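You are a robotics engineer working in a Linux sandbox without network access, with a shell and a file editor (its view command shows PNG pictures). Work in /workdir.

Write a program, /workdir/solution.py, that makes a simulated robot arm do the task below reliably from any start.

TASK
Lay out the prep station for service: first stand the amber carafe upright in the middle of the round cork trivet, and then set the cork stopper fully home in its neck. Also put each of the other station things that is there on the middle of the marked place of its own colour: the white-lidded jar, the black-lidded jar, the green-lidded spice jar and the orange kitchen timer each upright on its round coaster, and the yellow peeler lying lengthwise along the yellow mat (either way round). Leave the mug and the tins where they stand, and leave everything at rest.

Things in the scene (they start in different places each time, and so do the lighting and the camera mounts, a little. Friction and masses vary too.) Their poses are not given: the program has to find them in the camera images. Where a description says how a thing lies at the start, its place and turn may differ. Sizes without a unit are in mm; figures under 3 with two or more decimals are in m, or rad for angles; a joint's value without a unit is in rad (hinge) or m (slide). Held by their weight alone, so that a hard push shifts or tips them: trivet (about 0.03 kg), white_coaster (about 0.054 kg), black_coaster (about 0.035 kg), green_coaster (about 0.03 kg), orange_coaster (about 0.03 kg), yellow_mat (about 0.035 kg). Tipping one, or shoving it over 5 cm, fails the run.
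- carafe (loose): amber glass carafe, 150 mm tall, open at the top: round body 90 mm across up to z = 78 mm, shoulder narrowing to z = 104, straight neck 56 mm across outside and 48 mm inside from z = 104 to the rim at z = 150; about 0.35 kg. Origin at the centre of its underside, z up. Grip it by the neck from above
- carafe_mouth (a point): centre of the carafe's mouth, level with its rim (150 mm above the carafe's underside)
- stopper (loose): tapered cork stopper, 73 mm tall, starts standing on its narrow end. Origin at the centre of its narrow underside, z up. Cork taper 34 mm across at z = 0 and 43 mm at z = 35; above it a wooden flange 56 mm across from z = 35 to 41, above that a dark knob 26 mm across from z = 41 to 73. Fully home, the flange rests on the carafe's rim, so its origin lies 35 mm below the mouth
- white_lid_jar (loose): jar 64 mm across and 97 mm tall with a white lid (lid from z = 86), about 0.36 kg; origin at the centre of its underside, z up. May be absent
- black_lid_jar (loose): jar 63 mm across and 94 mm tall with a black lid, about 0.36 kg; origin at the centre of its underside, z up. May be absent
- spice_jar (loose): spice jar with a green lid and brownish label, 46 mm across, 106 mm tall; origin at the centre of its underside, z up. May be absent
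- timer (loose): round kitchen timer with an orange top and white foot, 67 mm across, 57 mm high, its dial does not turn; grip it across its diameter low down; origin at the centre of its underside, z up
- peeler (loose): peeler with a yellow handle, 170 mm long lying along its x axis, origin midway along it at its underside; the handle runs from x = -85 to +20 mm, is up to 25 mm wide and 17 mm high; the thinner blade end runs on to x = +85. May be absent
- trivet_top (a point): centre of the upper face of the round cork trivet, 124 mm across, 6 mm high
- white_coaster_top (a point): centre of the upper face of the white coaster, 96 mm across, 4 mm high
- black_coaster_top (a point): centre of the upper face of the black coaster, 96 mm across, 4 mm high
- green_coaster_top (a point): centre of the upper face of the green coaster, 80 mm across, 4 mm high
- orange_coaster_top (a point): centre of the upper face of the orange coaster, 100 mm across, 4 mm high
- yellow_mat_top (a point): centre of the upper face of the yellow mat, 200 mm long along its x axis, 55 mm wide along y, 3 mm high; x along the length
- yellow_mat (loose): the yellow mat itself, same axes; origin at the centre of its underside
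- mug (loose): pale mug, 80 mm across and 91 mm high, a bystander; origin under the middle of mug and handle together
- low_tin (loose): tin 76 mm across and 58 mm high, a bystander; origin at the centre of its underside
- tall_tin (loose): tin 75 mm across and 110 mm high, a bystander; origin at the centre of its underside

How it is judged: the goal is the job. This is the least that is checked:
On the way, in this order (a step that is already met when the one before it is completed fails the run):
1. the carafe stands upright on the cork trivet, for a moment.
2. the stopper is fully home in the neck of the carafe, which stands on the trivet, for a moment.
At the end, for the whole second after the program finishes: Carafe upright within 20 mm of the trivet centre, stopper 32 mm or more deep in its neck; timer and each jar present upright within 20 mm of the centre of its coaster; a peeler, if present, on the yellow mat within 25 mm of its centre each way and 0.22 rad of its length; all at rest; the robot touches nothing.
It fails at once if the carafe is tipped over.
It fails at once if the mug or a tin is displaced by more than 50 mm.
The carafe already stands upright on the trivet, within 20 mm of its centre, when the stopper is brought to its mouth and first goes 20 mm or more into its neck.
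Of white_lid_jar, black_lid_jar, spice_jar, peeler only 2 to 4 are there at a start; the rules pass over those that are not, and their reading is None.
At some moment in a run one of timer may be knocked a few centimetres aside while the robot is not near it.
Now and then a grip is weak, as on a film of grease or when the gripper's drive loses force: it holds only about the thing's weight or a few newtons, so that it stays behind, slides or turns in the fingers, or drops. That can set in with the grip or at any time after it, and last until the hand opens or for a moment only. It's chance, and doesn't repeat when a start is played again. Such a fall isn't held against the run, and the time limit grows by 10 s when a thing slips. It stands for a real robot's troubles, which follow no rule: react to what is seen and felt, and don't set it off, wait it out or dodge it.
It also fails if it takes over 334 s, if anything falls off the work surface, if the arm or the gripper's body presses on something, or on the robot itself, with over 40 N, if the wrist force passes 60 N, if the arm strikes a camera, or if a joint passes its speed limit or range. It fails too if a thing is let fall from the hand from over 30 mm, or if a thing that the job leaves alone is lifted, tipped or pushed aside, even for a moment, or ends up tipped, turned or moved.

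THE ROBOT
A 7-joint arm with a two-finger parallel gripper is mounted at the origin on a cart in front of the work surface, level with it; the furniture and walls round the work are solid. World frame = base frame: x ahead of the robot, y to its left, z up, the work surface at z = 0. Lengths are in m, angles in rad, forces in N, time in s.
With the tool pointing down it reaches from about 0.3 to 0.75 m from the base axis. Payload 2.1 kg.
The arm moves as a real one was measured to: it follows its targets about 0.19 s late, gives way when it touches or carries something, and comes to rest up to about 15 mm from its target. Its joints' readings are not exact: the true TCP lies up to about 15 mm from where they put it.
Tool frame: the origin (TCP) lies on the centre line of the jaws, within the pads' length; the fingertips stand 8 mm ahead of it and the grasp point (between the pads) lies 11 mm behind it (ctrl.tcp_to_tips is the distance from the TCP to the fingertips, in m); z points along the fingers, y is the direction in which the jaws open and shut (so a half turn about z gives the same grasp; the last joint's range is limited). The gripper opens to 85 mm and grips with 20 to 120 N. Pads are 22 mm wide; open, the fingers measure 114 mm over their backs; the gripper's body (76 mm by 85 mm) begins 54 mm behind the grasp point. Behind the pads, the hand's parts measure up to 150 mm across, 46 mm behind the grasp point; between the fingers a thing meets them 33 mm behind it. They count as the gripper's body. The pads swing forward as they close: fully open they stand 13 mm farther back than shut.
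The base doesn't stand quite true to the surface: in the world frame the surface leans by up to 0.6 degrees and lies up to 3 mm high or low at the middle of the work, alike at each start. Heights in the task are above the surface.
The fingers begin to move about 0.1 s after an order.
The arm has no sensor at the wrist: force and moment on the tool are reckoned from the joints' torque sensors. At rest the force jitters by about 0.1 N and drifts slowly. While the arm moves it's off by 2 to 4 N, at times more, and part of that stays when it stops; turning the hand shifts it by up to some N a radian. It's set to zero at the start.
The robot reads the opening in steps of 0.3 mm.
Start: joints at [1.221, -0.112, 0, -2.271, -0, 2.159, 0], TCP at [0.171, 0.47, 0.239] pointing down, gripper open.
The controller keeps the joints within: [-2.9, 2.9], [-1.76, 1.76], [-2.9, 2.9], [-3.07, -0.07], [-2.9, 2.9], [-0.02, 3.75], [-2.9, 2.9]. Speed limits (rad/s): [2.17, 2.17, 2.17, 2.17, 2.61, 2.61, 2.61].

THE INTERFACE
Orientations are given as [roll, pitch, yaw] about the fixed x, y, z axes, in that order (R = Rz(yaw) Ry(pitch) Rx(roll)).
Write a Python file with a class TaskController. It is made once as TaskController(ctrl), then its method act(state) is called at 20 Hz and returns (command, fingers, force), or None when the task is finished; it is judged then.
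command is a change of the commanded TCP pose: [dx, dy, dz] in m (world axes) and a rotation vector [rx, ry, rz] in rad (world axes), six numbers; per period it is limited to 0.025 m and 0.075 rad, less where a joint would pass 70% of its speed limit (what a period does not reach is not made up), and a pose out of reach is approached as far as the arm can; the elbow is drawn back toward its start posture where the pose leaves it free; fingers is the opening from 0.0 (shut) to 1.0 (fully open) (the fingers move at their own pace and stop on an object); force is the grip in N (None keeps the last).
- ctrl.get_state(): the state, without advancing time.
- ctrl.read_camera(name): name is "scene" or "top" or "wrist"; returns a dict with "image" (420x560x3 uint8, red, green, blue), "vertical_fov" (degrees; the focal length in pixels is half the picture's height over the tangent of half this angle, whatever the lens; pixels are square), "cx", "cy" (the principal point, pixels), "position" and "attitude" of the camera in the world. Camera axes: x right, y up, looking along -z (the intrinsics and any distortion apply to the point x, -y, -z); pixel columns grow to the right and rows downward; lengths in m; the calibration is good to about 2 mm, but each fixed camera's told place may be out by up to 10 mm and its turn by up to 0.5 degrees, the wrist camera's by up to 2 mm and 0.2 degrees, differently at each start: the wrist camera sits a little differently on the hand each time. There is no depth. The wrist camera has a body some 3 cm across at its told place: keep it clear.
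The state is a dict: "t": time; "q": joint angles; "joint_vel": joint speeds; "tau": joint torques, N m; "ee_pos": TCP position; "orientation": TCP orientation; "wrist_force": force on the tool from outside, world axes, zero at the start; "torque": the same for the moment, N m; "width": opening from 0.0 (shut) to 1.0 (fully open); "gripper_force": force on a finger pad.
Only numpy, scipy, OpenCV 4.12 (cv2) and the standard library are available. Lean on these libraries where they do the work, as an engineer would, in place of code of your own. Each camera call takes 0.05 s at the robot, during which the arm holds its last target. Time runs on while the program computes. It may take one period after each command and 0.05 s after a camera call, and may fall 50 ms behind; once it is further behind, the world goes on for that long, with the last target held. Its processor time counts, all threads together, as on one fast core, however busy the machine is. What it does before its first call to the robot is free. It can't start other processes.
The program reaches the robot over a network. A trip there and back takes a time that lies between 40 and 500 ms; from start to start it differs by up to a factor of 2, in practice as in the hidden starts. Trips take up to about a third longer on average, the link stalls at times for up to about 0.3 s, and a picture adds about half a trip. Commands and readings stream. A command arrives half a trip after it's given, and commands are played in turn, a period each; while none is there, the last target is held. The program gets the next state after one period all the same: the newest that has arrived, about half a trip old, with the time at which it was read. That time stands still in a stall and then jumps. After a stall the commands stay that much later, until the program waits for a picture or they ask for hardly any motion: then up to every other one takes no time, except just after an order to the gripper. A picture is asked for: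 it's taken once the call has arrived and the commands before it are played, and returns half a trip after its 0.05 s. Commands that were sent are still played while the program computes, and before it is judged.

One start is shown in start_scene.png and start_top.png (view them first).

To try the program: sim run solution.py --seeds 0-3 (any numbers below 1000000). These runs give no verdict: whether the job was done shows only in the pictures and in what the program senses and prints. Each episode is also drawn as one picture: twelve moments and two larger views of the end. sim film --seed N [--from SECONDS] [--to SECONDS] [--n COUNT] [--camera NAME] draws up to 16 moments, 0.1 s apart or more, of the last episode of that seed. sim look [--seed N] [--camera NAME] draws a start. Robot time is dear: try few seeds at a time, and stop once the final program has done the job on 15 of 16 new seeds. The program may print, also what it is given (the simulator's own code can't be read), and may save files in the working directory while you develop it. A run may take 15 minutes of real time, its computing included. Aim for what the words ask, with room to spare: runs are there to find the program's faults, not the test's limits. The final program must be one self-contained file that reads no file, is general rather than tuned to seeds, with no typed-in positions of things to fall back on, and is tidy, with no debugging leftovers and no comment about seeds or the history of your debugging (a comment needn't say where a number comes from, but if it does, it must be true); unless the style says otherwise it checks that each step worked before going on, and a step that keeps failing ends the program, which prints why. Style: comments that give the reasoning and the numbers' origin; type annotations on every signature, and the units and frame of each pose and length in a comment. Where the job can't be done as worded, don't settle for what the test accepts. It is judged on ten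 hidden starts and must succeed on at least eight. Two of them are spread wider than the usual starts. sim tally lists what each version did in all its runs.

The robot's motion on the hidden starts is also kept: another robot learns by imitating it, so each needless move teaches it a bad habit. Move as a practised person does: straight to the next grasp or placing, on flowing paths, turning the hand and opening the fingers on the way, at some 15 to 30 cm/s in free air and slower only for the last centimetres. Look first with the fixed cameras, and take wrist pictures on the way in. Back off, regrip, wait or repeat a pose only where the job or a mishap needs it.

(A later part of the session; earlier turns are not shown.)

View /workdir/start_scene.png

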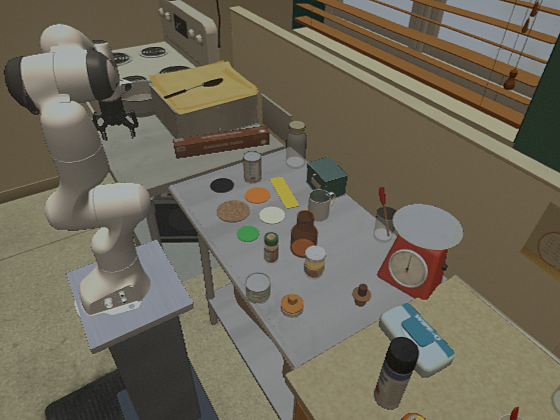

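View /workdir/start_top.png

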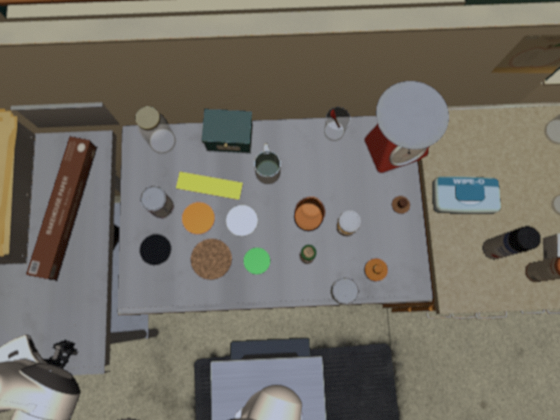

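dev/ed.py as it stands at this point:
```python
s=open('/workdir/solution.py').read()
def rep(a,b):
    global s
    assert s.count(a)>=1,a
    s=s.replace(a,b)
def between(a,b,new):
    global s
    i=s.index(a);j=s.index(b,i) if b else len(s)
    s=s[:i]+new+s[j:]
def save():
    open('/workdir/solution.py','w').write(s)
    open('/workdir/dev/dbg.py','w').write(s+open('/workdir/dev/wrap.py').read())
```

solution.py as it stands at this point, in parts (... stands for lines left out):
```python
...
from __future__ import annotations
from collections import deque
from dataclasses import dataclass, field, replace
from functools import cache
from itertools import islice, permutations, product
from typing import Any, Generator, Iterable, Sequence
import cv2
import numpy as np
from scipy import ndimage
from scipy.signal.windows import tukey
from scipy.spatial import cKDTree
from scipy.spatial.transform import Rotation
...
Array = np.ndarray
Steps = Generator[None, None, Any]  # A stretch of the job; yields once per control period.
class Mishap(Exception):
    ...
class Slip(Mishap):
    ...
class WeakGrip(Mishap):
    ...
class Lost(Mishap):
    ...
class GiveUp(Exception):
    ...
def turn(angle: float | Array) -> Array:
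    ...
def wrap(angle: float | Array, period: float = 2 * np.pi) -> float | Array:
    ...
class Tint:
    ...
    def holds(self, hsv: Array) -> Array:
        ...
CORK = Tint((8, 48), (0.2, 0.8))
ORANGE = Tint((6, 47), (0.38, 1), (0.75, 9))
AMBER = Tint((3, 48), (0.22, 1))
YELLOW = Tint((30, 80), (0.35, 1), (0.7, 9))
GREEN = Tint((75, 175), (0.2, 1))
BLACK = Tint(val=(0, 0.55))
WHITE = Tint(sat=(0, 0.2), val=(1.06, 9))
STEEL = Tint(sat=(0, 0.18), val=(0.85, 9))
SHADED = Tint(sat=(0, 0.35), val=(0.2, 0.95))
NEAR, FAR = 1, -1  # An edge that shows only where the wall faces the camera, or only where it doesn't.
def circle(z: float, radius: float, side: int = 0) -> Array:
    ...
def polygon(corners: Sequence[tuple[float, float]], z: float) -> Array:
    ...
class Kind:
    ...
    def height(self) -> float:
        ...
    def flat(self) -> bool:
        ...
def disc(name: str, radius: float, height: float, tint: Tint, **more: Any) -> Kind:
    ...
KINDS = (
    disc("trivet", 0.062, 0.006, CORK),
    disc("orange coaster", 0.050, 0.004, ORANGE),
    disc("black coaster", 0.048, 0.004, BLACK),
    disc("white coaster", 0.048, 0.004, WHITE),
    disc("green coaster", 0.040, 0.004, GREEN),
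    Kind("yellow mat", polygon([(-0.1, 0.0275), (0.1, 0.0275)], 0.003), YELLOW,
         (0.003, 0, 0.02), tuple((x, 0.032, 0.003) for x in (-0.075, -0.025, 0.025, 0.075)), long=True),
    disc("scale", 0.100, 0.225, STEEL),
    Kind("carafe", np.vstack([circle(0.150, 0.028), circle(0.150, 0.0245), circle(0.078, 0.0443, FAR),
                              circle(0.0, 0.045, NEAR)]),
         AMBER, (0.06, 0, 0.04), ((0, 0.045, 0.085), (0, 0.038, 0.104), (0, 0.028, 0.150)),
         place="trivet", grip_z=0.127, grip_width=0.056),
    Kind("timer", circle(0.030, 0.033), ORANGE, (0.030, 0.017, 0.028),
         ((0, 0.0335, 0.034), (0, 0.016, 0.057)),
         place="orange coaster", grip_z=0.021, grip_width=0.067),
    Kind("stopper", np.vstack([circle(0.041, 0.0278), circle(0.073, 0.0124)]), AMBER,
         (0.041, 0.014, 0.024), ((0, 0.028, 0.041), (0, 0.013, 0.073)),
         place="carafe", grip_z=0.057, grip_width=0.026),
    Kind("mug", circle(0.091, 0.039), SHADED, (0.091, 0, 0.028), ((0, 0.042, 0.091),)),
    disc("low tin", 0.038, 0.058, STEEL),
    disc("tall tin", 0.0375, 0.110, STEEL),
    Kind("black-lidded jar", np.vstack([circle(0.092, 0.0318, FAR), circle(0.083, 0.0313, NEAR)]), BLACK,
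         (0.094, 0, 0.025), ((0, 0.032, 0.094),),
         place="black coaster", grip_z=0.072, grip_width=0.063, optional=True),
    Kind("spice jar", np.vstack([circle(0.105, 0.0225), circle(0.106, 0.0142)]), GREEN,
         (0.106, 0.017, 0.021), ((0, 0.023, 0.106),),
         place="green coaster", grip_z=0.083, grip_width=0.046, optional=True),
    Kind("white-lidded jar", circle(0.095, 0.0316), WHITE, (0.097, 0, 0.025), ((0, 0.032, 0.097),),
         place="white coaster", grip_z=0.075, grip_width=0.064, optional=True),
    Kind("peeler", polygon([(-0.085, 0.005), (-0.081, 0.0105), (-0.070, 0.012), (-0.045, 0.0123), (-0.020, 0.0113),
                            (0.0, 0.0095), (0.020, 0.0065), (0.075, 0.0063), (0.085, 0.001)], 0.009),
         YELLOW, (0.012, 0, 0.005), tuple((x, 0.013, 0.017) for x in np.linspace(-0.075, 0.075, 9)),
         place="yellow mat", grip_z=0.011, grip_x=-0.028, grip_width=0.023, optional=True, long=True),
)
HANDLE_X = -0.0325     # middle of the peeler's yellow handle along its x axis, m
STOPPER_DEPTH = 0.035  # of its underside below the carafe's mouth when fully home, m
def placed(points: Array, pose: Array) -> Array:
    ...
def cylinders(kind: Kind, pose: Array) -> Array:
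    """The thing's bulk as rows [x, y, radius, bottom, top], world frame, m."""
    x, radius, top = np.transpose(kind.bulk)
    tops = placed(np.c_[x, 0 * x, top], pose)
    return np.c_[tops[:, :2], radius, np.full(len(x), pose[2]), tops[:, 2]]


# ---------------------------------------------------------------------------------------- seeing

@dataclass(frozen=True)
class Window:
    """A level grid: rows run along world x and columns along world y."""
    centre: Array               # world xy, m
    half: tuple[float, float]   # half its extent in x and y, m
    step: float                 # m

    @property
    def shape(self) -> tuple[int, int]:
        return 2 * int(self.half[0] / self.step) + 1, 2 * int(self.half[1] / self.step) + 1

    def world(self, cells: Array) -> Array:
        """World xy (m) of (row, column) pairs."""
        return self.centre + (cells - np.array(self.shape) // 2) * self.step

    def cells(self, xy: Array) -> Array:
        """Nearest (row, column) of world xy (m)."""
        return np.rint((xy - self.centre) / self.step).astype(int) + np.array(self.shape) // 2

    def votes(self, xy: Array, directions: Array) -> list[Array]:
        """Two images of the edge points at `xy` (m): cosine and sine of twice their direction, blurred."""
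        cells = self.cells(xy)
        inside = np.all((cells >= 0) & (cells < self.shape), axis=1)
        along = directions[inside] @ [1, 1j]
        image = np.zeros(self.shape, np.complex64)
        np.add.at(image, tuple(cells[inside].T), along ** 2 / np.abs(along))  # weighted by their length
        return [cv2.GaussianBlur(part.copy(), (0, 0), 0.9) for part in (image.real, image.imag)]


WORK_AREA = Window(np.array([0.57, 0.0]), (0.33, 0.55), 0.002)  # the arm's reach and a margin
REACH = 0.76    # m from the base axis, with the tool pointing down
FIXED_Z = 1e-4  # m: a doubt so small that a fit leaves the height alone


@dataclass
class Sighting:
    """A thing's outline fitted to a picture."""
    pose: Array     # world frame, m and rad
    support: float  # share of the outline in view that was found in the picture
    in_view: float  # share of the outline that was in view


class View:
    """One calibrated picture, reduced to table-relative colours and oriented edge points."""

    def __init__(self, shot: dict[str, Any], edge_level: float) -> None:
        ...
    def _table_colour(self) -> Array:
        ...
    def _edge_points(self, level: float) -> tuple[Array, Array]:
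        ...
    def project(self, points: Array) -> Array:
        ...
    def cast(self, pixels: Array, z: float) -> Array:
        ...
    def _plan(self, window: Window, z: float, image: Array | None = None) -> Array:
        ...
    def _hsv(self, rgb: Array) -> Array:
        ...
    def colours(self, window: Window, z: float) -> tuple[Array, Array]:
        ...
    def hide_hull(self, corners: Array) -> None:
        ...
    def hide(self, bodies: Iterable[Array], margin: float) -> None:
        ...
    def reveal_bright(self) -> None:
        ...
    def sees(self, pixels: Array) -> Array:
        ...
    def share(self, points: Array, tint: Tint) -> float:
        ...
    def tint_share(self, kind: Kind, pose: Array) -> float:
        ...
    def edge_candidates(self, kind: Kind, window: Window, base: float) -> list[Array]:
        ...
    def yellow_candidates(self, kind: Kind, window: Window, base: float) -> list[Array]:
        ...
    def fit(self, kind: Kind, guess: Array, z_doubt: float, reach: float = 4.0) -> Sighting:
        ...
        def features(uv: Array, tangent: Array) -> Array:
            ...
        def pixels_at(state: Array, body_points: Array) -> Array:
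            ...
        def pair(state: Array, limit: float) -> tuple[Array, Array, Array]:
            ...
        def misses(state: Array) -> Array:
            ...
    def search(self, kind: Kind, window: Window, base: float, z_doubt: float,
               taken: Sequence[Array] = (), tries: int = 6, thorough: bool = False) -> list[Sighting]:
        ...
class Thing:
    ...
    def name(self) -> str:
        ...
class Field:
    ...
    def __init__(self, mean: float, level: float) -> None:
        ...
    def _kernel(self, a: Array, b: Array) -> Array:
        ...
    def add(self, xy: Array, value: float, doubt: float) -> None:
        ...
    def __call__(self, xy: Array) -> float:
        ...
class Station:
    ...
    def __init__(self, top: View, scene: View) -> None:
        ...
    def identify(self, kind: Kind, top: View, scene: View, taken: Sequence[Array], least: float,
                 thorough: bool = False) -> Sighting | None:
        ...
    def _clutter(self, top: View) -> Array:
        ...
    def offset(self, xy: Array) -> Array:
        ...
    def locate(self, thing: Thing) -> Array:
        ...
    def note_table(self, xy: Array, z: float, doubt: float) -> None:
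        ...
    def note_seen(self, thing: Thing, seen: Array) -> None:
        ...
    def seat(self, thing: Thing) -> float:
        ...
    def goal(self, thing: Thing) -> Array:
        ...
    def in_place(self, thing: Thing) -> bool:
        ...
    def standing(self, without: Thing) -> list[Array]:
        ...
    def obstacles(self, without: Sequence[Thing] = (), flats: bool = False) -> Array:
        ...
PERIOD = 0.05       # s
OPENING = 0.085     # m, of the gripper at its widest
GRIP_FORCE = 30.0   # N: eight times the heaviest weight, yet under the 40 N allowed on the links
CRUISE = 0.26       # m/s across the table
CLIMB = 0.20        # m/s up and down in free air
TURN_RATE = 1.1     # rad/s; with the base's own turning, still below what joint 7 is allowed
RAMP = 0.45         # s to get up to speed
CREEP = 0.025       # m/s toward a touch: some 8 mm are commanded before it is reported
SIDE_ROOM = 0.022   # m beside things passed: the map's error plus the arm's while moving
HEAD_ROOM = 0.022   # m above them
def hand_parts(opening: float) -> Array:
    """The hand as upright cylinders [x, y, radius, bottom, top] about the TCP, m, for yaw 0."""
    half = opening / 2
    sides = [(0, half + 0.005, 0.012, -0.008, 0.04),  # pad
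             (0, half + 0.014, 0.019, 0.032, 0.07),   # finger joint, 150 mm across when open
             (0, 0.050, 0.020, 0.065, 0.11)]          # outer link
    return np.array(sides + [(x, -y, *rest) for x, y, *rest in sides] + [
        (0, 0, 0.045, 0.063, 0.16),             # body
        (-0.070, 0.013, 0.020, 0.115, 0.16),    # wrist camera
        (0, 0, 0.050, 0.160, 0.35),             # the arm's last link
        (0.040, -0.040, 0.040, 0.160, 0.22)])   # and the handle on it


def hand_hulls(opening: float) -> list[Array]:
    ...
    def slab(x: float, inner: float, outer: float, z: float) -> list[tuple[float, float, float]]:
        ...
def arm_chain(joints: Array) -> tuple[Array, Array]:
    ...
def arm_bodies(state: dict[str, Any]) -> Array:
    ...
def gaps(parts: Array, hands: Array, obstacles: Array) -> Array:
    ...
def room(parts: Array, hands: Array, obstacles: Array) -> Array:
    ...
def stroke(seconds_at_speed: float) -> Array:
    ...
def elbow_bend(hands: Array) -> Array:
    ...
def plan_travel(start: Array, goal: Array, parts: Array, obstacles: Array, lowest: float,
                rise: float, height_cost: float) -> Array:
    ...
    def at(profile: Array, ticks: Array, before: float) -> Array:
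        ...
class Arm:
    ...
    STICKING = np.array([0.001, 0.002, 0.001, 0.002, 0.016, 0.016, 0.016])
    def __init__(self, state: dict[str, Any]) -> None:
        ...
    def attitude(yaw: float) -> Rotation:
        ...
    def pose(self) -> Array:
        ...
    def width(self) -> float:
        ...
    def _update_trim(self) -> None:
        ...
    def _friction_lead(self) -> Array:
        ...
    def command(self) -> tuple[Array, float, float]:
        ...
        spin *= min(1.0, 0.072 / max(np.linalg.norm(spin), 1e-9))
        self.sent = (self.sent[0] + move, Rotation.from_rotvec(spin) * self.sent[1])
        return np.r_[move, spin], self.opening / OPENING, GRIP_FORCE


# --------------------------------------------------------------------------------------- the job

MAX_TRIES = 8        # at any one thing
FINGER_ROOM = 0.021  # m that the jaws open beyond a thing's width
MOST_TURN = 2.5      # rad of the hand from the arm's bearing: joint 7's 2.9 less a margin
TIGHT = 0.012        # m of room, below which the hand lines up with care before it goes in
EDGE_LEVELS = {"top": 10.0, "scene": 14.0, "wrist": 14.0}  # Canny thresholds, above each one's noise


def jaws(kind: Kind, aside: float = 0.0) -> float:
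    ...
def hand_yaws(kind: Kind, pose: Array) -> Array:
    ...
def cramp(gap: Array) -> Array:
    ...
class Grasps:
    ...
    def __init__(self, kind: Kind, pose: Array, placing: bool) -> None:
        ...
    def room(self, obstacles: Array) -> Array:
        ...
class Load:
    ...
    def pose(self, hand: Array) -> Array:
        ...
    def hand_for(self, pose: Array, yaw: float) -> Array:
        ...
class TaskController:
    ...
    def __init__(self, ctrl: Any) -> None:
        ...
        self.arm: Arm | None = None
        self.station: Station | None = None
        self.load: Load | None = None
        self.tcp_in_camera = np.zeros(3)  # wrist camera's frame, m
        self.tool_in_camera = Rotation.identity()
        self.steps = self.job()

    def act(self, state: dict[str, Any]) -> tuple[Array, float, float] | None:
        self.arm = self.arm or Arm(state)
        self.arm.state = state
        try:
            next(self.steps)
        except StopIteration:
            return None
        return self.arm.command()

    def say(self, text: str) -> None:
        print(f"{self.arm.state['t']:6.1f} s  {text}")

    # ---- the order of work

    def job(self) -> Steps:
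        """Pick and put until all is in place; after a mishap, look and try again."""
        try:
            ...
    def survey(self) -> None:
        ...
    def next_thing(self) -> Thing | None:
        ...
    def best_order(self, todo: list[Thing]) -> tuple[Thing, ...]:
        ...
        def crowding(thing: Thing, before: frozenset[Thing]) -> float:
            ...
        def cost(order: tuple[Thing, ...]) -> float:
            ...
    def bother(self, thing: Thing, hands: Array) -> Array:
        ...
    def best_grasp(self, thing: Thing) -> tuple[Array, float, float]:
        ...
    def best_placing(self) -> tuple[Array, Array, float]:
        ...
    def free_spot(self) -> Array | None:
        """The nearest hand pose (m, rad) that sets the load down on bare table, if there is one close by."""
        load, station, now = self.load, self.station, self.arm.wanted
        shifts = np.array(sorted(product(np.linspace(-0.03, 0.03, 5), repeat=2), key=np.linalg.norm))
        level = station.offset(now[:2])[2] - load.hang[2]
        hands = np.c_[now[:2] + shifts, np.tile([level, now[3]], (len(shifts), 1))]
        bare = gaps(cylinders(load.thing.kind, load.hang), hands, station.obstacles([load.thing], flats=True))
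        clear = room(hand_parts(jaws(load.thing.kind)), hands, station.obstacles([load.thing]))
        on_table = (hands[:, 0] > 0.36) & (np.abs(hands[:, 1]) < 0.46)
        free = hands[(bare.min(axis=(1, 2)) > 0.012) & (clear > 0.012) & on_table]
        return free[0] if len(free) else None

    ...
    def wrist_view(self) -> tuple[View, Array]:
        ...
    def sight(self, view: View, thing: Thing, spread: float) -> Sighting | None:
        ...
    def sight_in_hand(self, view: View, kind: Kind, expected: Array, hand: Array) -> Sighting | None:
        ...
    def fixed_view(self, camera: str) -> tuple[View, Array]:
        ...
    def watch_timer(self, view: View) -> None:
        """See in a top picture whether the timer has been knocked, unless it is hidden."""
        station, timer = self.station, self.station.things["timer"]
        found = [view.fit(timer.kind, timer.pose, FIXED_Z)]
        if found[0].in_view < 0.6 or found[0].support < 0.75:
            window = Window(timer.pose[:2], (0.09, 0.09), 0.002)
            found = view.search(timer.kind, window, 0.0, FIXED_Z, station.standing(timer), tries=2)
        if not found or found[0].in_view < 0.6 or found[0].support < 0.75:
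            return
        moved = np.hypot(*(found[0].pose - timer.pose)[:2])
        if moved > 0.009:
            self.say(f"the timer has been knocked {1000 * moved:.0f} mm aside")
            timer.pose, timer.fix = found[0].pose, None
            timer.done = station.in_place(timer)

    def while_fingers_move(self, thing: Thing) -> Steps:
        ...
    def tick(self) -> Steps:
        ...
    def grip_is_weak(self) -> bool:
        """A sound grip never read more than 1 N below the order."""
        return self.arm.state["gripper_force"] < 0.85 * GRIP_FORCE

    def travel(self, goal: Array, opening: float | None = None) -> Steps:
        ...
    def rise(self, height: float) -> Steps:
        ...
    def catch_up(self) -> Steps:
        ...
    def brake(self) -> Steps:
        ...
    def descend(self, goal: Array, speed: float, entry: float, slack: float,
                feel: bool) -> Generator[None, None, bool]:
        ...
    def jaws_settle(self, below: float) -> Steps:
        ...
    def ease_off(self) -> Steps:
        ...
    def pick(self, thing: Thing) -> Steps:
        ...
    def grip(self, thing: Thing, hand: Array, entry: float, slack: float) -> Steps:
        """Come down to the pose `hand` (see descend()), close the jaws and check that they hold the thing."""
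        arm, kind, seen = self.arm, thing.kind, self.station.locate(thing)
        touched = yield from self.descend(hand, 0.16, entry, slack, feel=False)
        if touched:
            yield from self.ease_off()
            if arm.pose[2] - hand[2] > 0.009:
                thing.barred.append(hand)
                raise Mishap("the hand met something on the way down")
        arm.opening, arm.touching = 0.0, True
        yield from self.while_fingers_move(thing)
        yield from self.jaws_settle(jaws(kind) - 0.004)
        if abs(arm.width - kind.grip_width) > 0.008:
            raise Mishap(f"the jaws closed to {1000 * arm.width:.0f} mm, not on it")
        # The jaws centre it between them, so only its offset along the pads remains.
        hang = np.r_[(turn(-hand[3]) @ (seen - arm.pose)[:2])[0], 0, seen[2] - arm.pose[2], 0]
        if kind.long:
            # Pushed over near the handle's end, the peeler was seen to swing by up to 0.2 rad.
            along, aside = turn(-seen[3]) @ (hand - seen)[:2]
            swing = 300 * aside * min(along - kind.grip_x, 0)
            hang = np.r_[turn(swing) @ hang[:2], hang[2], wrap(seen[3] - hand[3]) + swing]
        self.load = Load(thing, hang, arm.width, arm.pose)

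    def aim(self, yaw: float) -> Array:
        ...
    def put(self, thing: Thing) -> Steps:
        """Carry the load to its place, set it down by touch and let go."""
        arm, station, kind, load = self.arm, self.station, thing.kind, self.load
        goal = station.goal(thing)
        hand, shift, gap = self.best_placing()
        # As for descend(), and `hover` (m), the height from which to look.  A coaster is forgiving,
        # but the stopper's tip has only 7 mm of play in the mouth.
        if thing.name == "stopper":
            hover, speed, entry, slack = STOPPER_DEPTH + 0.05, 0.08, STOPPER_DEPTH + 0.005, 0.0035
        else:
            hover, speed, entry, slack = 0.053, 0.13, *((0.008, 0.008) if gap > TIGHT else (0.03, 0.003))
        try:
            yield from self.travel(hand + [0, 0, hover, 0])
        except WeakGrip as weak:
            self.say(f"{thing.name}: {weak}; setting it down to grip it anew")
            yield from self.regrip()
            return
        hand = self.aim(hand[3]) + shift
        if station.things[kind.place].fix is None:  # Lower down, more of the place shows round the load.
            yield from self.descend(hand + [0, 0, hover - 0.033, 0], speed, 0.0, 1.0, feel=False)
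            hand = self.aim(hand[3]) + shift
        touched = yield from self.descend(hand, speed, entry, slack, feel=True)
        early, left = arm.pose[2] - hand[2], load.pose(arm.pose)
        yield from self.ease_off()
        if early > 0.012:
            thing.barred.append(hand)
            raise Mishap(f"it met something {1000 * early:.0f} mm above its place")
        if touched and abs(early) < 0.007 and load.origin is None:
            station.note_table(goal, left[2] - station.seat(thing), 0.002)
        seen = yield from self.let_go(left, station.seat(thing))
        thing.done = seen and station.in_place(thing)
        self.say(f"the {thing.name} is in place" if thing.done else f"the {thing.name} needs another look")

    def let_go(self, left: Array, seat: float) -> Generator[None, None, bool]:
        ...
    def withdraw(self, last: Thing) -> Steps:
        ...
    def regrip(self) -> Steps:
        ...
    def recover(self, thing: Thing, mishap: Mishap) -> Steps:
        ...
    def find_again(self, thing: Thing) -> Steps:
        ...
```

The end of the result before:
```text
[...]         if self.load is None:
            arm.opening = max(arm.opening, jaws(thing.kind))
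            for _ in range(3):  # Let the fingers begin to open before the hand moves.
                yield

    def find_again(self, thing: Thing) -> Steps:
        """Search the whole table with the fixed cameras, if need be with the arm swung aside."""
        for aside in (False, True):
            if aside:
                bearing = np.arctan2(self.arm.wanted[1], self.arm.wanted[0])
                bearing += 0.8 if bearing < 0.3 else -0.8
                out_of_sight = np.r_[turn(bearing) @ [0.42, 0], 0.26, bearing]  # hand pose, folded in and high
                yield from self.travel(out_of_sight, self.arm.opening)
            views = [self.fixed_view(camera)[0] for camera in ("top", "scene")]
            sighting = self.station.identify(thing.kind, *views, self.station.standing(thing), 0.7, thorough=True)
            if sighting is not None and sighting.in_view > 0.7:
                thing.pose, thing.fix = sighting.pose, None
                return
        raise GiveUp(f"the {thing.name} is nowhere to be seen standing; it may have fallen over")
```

```bash
cd /workdir/dev; python3 - <<'E'
from ed import *
rep('"""A sound grip never read more than 1 N below the order."""','"""Whether the pads press too little; a sound grip reads at most 1 N below the order."""')
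rep("# Pushed over near the handle's end, the peeler was seen to swing by up to 0.2 rad.","# Pushed over near the handle's end, it swings in the jaws: by wrist pictures, some 300 rad/m^2.")
rep('''        else:
            hover, speed, entry, slack = 0.053, 0.13, *((0.008, 0.008) if gap > TIGHT else (0.03, 0.003))
''','''        elif gap < TIGHT:
            hover, speed, entry, slack = 0.053, 0.13, 0.03, 0.003
        else:
            hover, speed, entry, slack = 0.053, 0.13, 0.008, 0.008
''')
rep("(np.abs(hands[:, 1]) < 0.46)\n","(np.abs(hands[:, 1]) < 0.46)  # a carafe's radius in from its edges\n")
rep('''    """A thing's outline fitted to a picture."""
''','''    """A thing's outline fitted to a picture.

    A true sighting mostly has a support of 0.6 to 1.  Callers ask for more the more a false one would cost.
    """
''')
rep('''    """The hand as upright cylinders [x, y, radius, bottom, top] about the TCP, m, for yaw 0."""
''','''    """The hand as upright cylinders [x, y, radius, bottom, top] about the TCP, m, for yaw 0.

    Pads, finger joints and body follow the task's figures, the camera its told place; the rest is estimated.
    """
''')
rep('''    def act(self, state: dict[str, Any]) -> tuple[Array, float, float] | None:
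''','''    def act(self, state: dict[str, Any]) -> tuple[Array, float, float] | None:
        """Advance the job by one period; see Arm.command() for what is returned."""
''')
rep('''    def say(self, text: str) -> None:
''','''    def say(self, text: str) -> None:
        """Report progress or trouble, with the robot's time."""
''')
rep('''        if early > 0.012:
''','''        if early > 0.012:  # Heights are known to a few mm, so this is not the place that it has met.
''')
rep('''        if abs(arm.width - kind.grip_width) > 0.008:
''','''        if abs(arm.width - kind.grip_width) > 0.008:  # The peeler's handle tapers by a few mm.
''')
rep('''        if moved > 0.009:
''','''        if moved > 0.009:  # two of the top camera's pixels
''')
rep("MAX_TRIES = 8        # at any one thing","MAX_TRIES = 8        # at any one thing; a weak grip or a knock uses one up")
save()
E
cd ..; python3 -m pyflakes solution.py;  awk 'length>120{print FILENAME": "FNR": "length}' solution.py; grep -n -i "seed\|debug" solution.py; md5sum solution.py; sim run solution.py --seeds 100-103
```

```text
f8912ad0a48bdab120c03ef53f38c6de  solution.py
seed 100: ran (68.22 s, 0.99 s of it while the program computed)
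  peaks (forces smoothed over 0.04 s; joint_speed as a share of its limit): {'wrist_N': 20.88, 'joint_speed': 0.42}
  printed:
       0.0 s  to be placed: carafe, timer, stopper, black-lidded jar, spice jar, white-lidded jar, peeler
      12.5 s  the carafe is in place
      24.5 s  the timer has been knocked 35 mm aside
      24.8 s  the stopper is in place
      33.3 s  the black-lidded jar is in place
      40.5 s  the spice jar is in place
      49.1 s  the peeler is in place
      57.6 s  the white-lidded jar is in place
      65.3 s  the timer is in place
      66.4 s  the station is laid out
seed 101: ran (59.47 s, 1.06 s of it while the program computed)
  peaks (forces smoothed over 0.04 s; joint_speed as a share of its limit): {'wrist_N': 20.27, 'joint_speed': 0.39}
  printed:
       0.0 s  to be placed: carafe, timer, stopper, black-lidded jar, white-lidded jar, peeler
      10.3 s  the carafe is in place
      19.4 s  the stopper is in place
      27.6 s  the white-lidded jar is in place
      37.1 s  the timer has been knocked 53 mm aside
      37.5 s  the black-lidded jar is in place
      46.1 s  the peeler is in place
      56.3 s  the timer is in place
      57.5 s  the station is laid out
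seed 102: ran (51.62 s, 0.96 s of it while the program computed)
  peaks (forces smoothed over 0.04 s; joint_speed as a share of its limit): {'wrist_N': 16.8, 'joint_speed': 0.53}
  printed:
       0.0 s  to be placed: carafe, timer, stopper, black-lidded jar, peeler
      11.7 s  the carafe is in place
      16.1 s  stopper: the grip has gone weak; setting it down to grip it anew
      22.9 s  the stopper is in place
      30.2 s  the black-lidded jar is in place
      39.6 s  the peeler is in place
      48.4 s  the timer is in place
      49.6 s  the station is laid out
seed 103: ran (65.31 s, 1.04 s of it while the program computed)
  peaks (forces smoothed over 0.04 s; joint_speed as a share of its limit): {'wrist_N': 15.9, 'joint_speed': 0.37}
  printed:
       0.0 s  to be placed: carafe, timer, stopper, black-lidded jar, spice jar, white-lidded jar, peeler
      11.9 s  the carafe is in place
      22.7 s  the stopper is in place
      31.0 s  the white-lidded jar is in place
      40.0 s  the timer has been knocked 53 mm aside
      40.3 s  the peeler is in place
      46.7 s  the spice jar is in place
      54.1 s  the black-lidded jar is in place
      62.4 s  the timer is in place
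      63.5 s  the station is laid out
seed 100 drawn, picture: /workdir/pics/film_56_100.png
seed 101 drawn, picture: /workdir/pics/film_56_101.png
seed 102 drawn, picture: /workdir/pics/film_56_102.png
seed 103 drawn, picture: /workdir/pics/film_56_103.png
4 run
```

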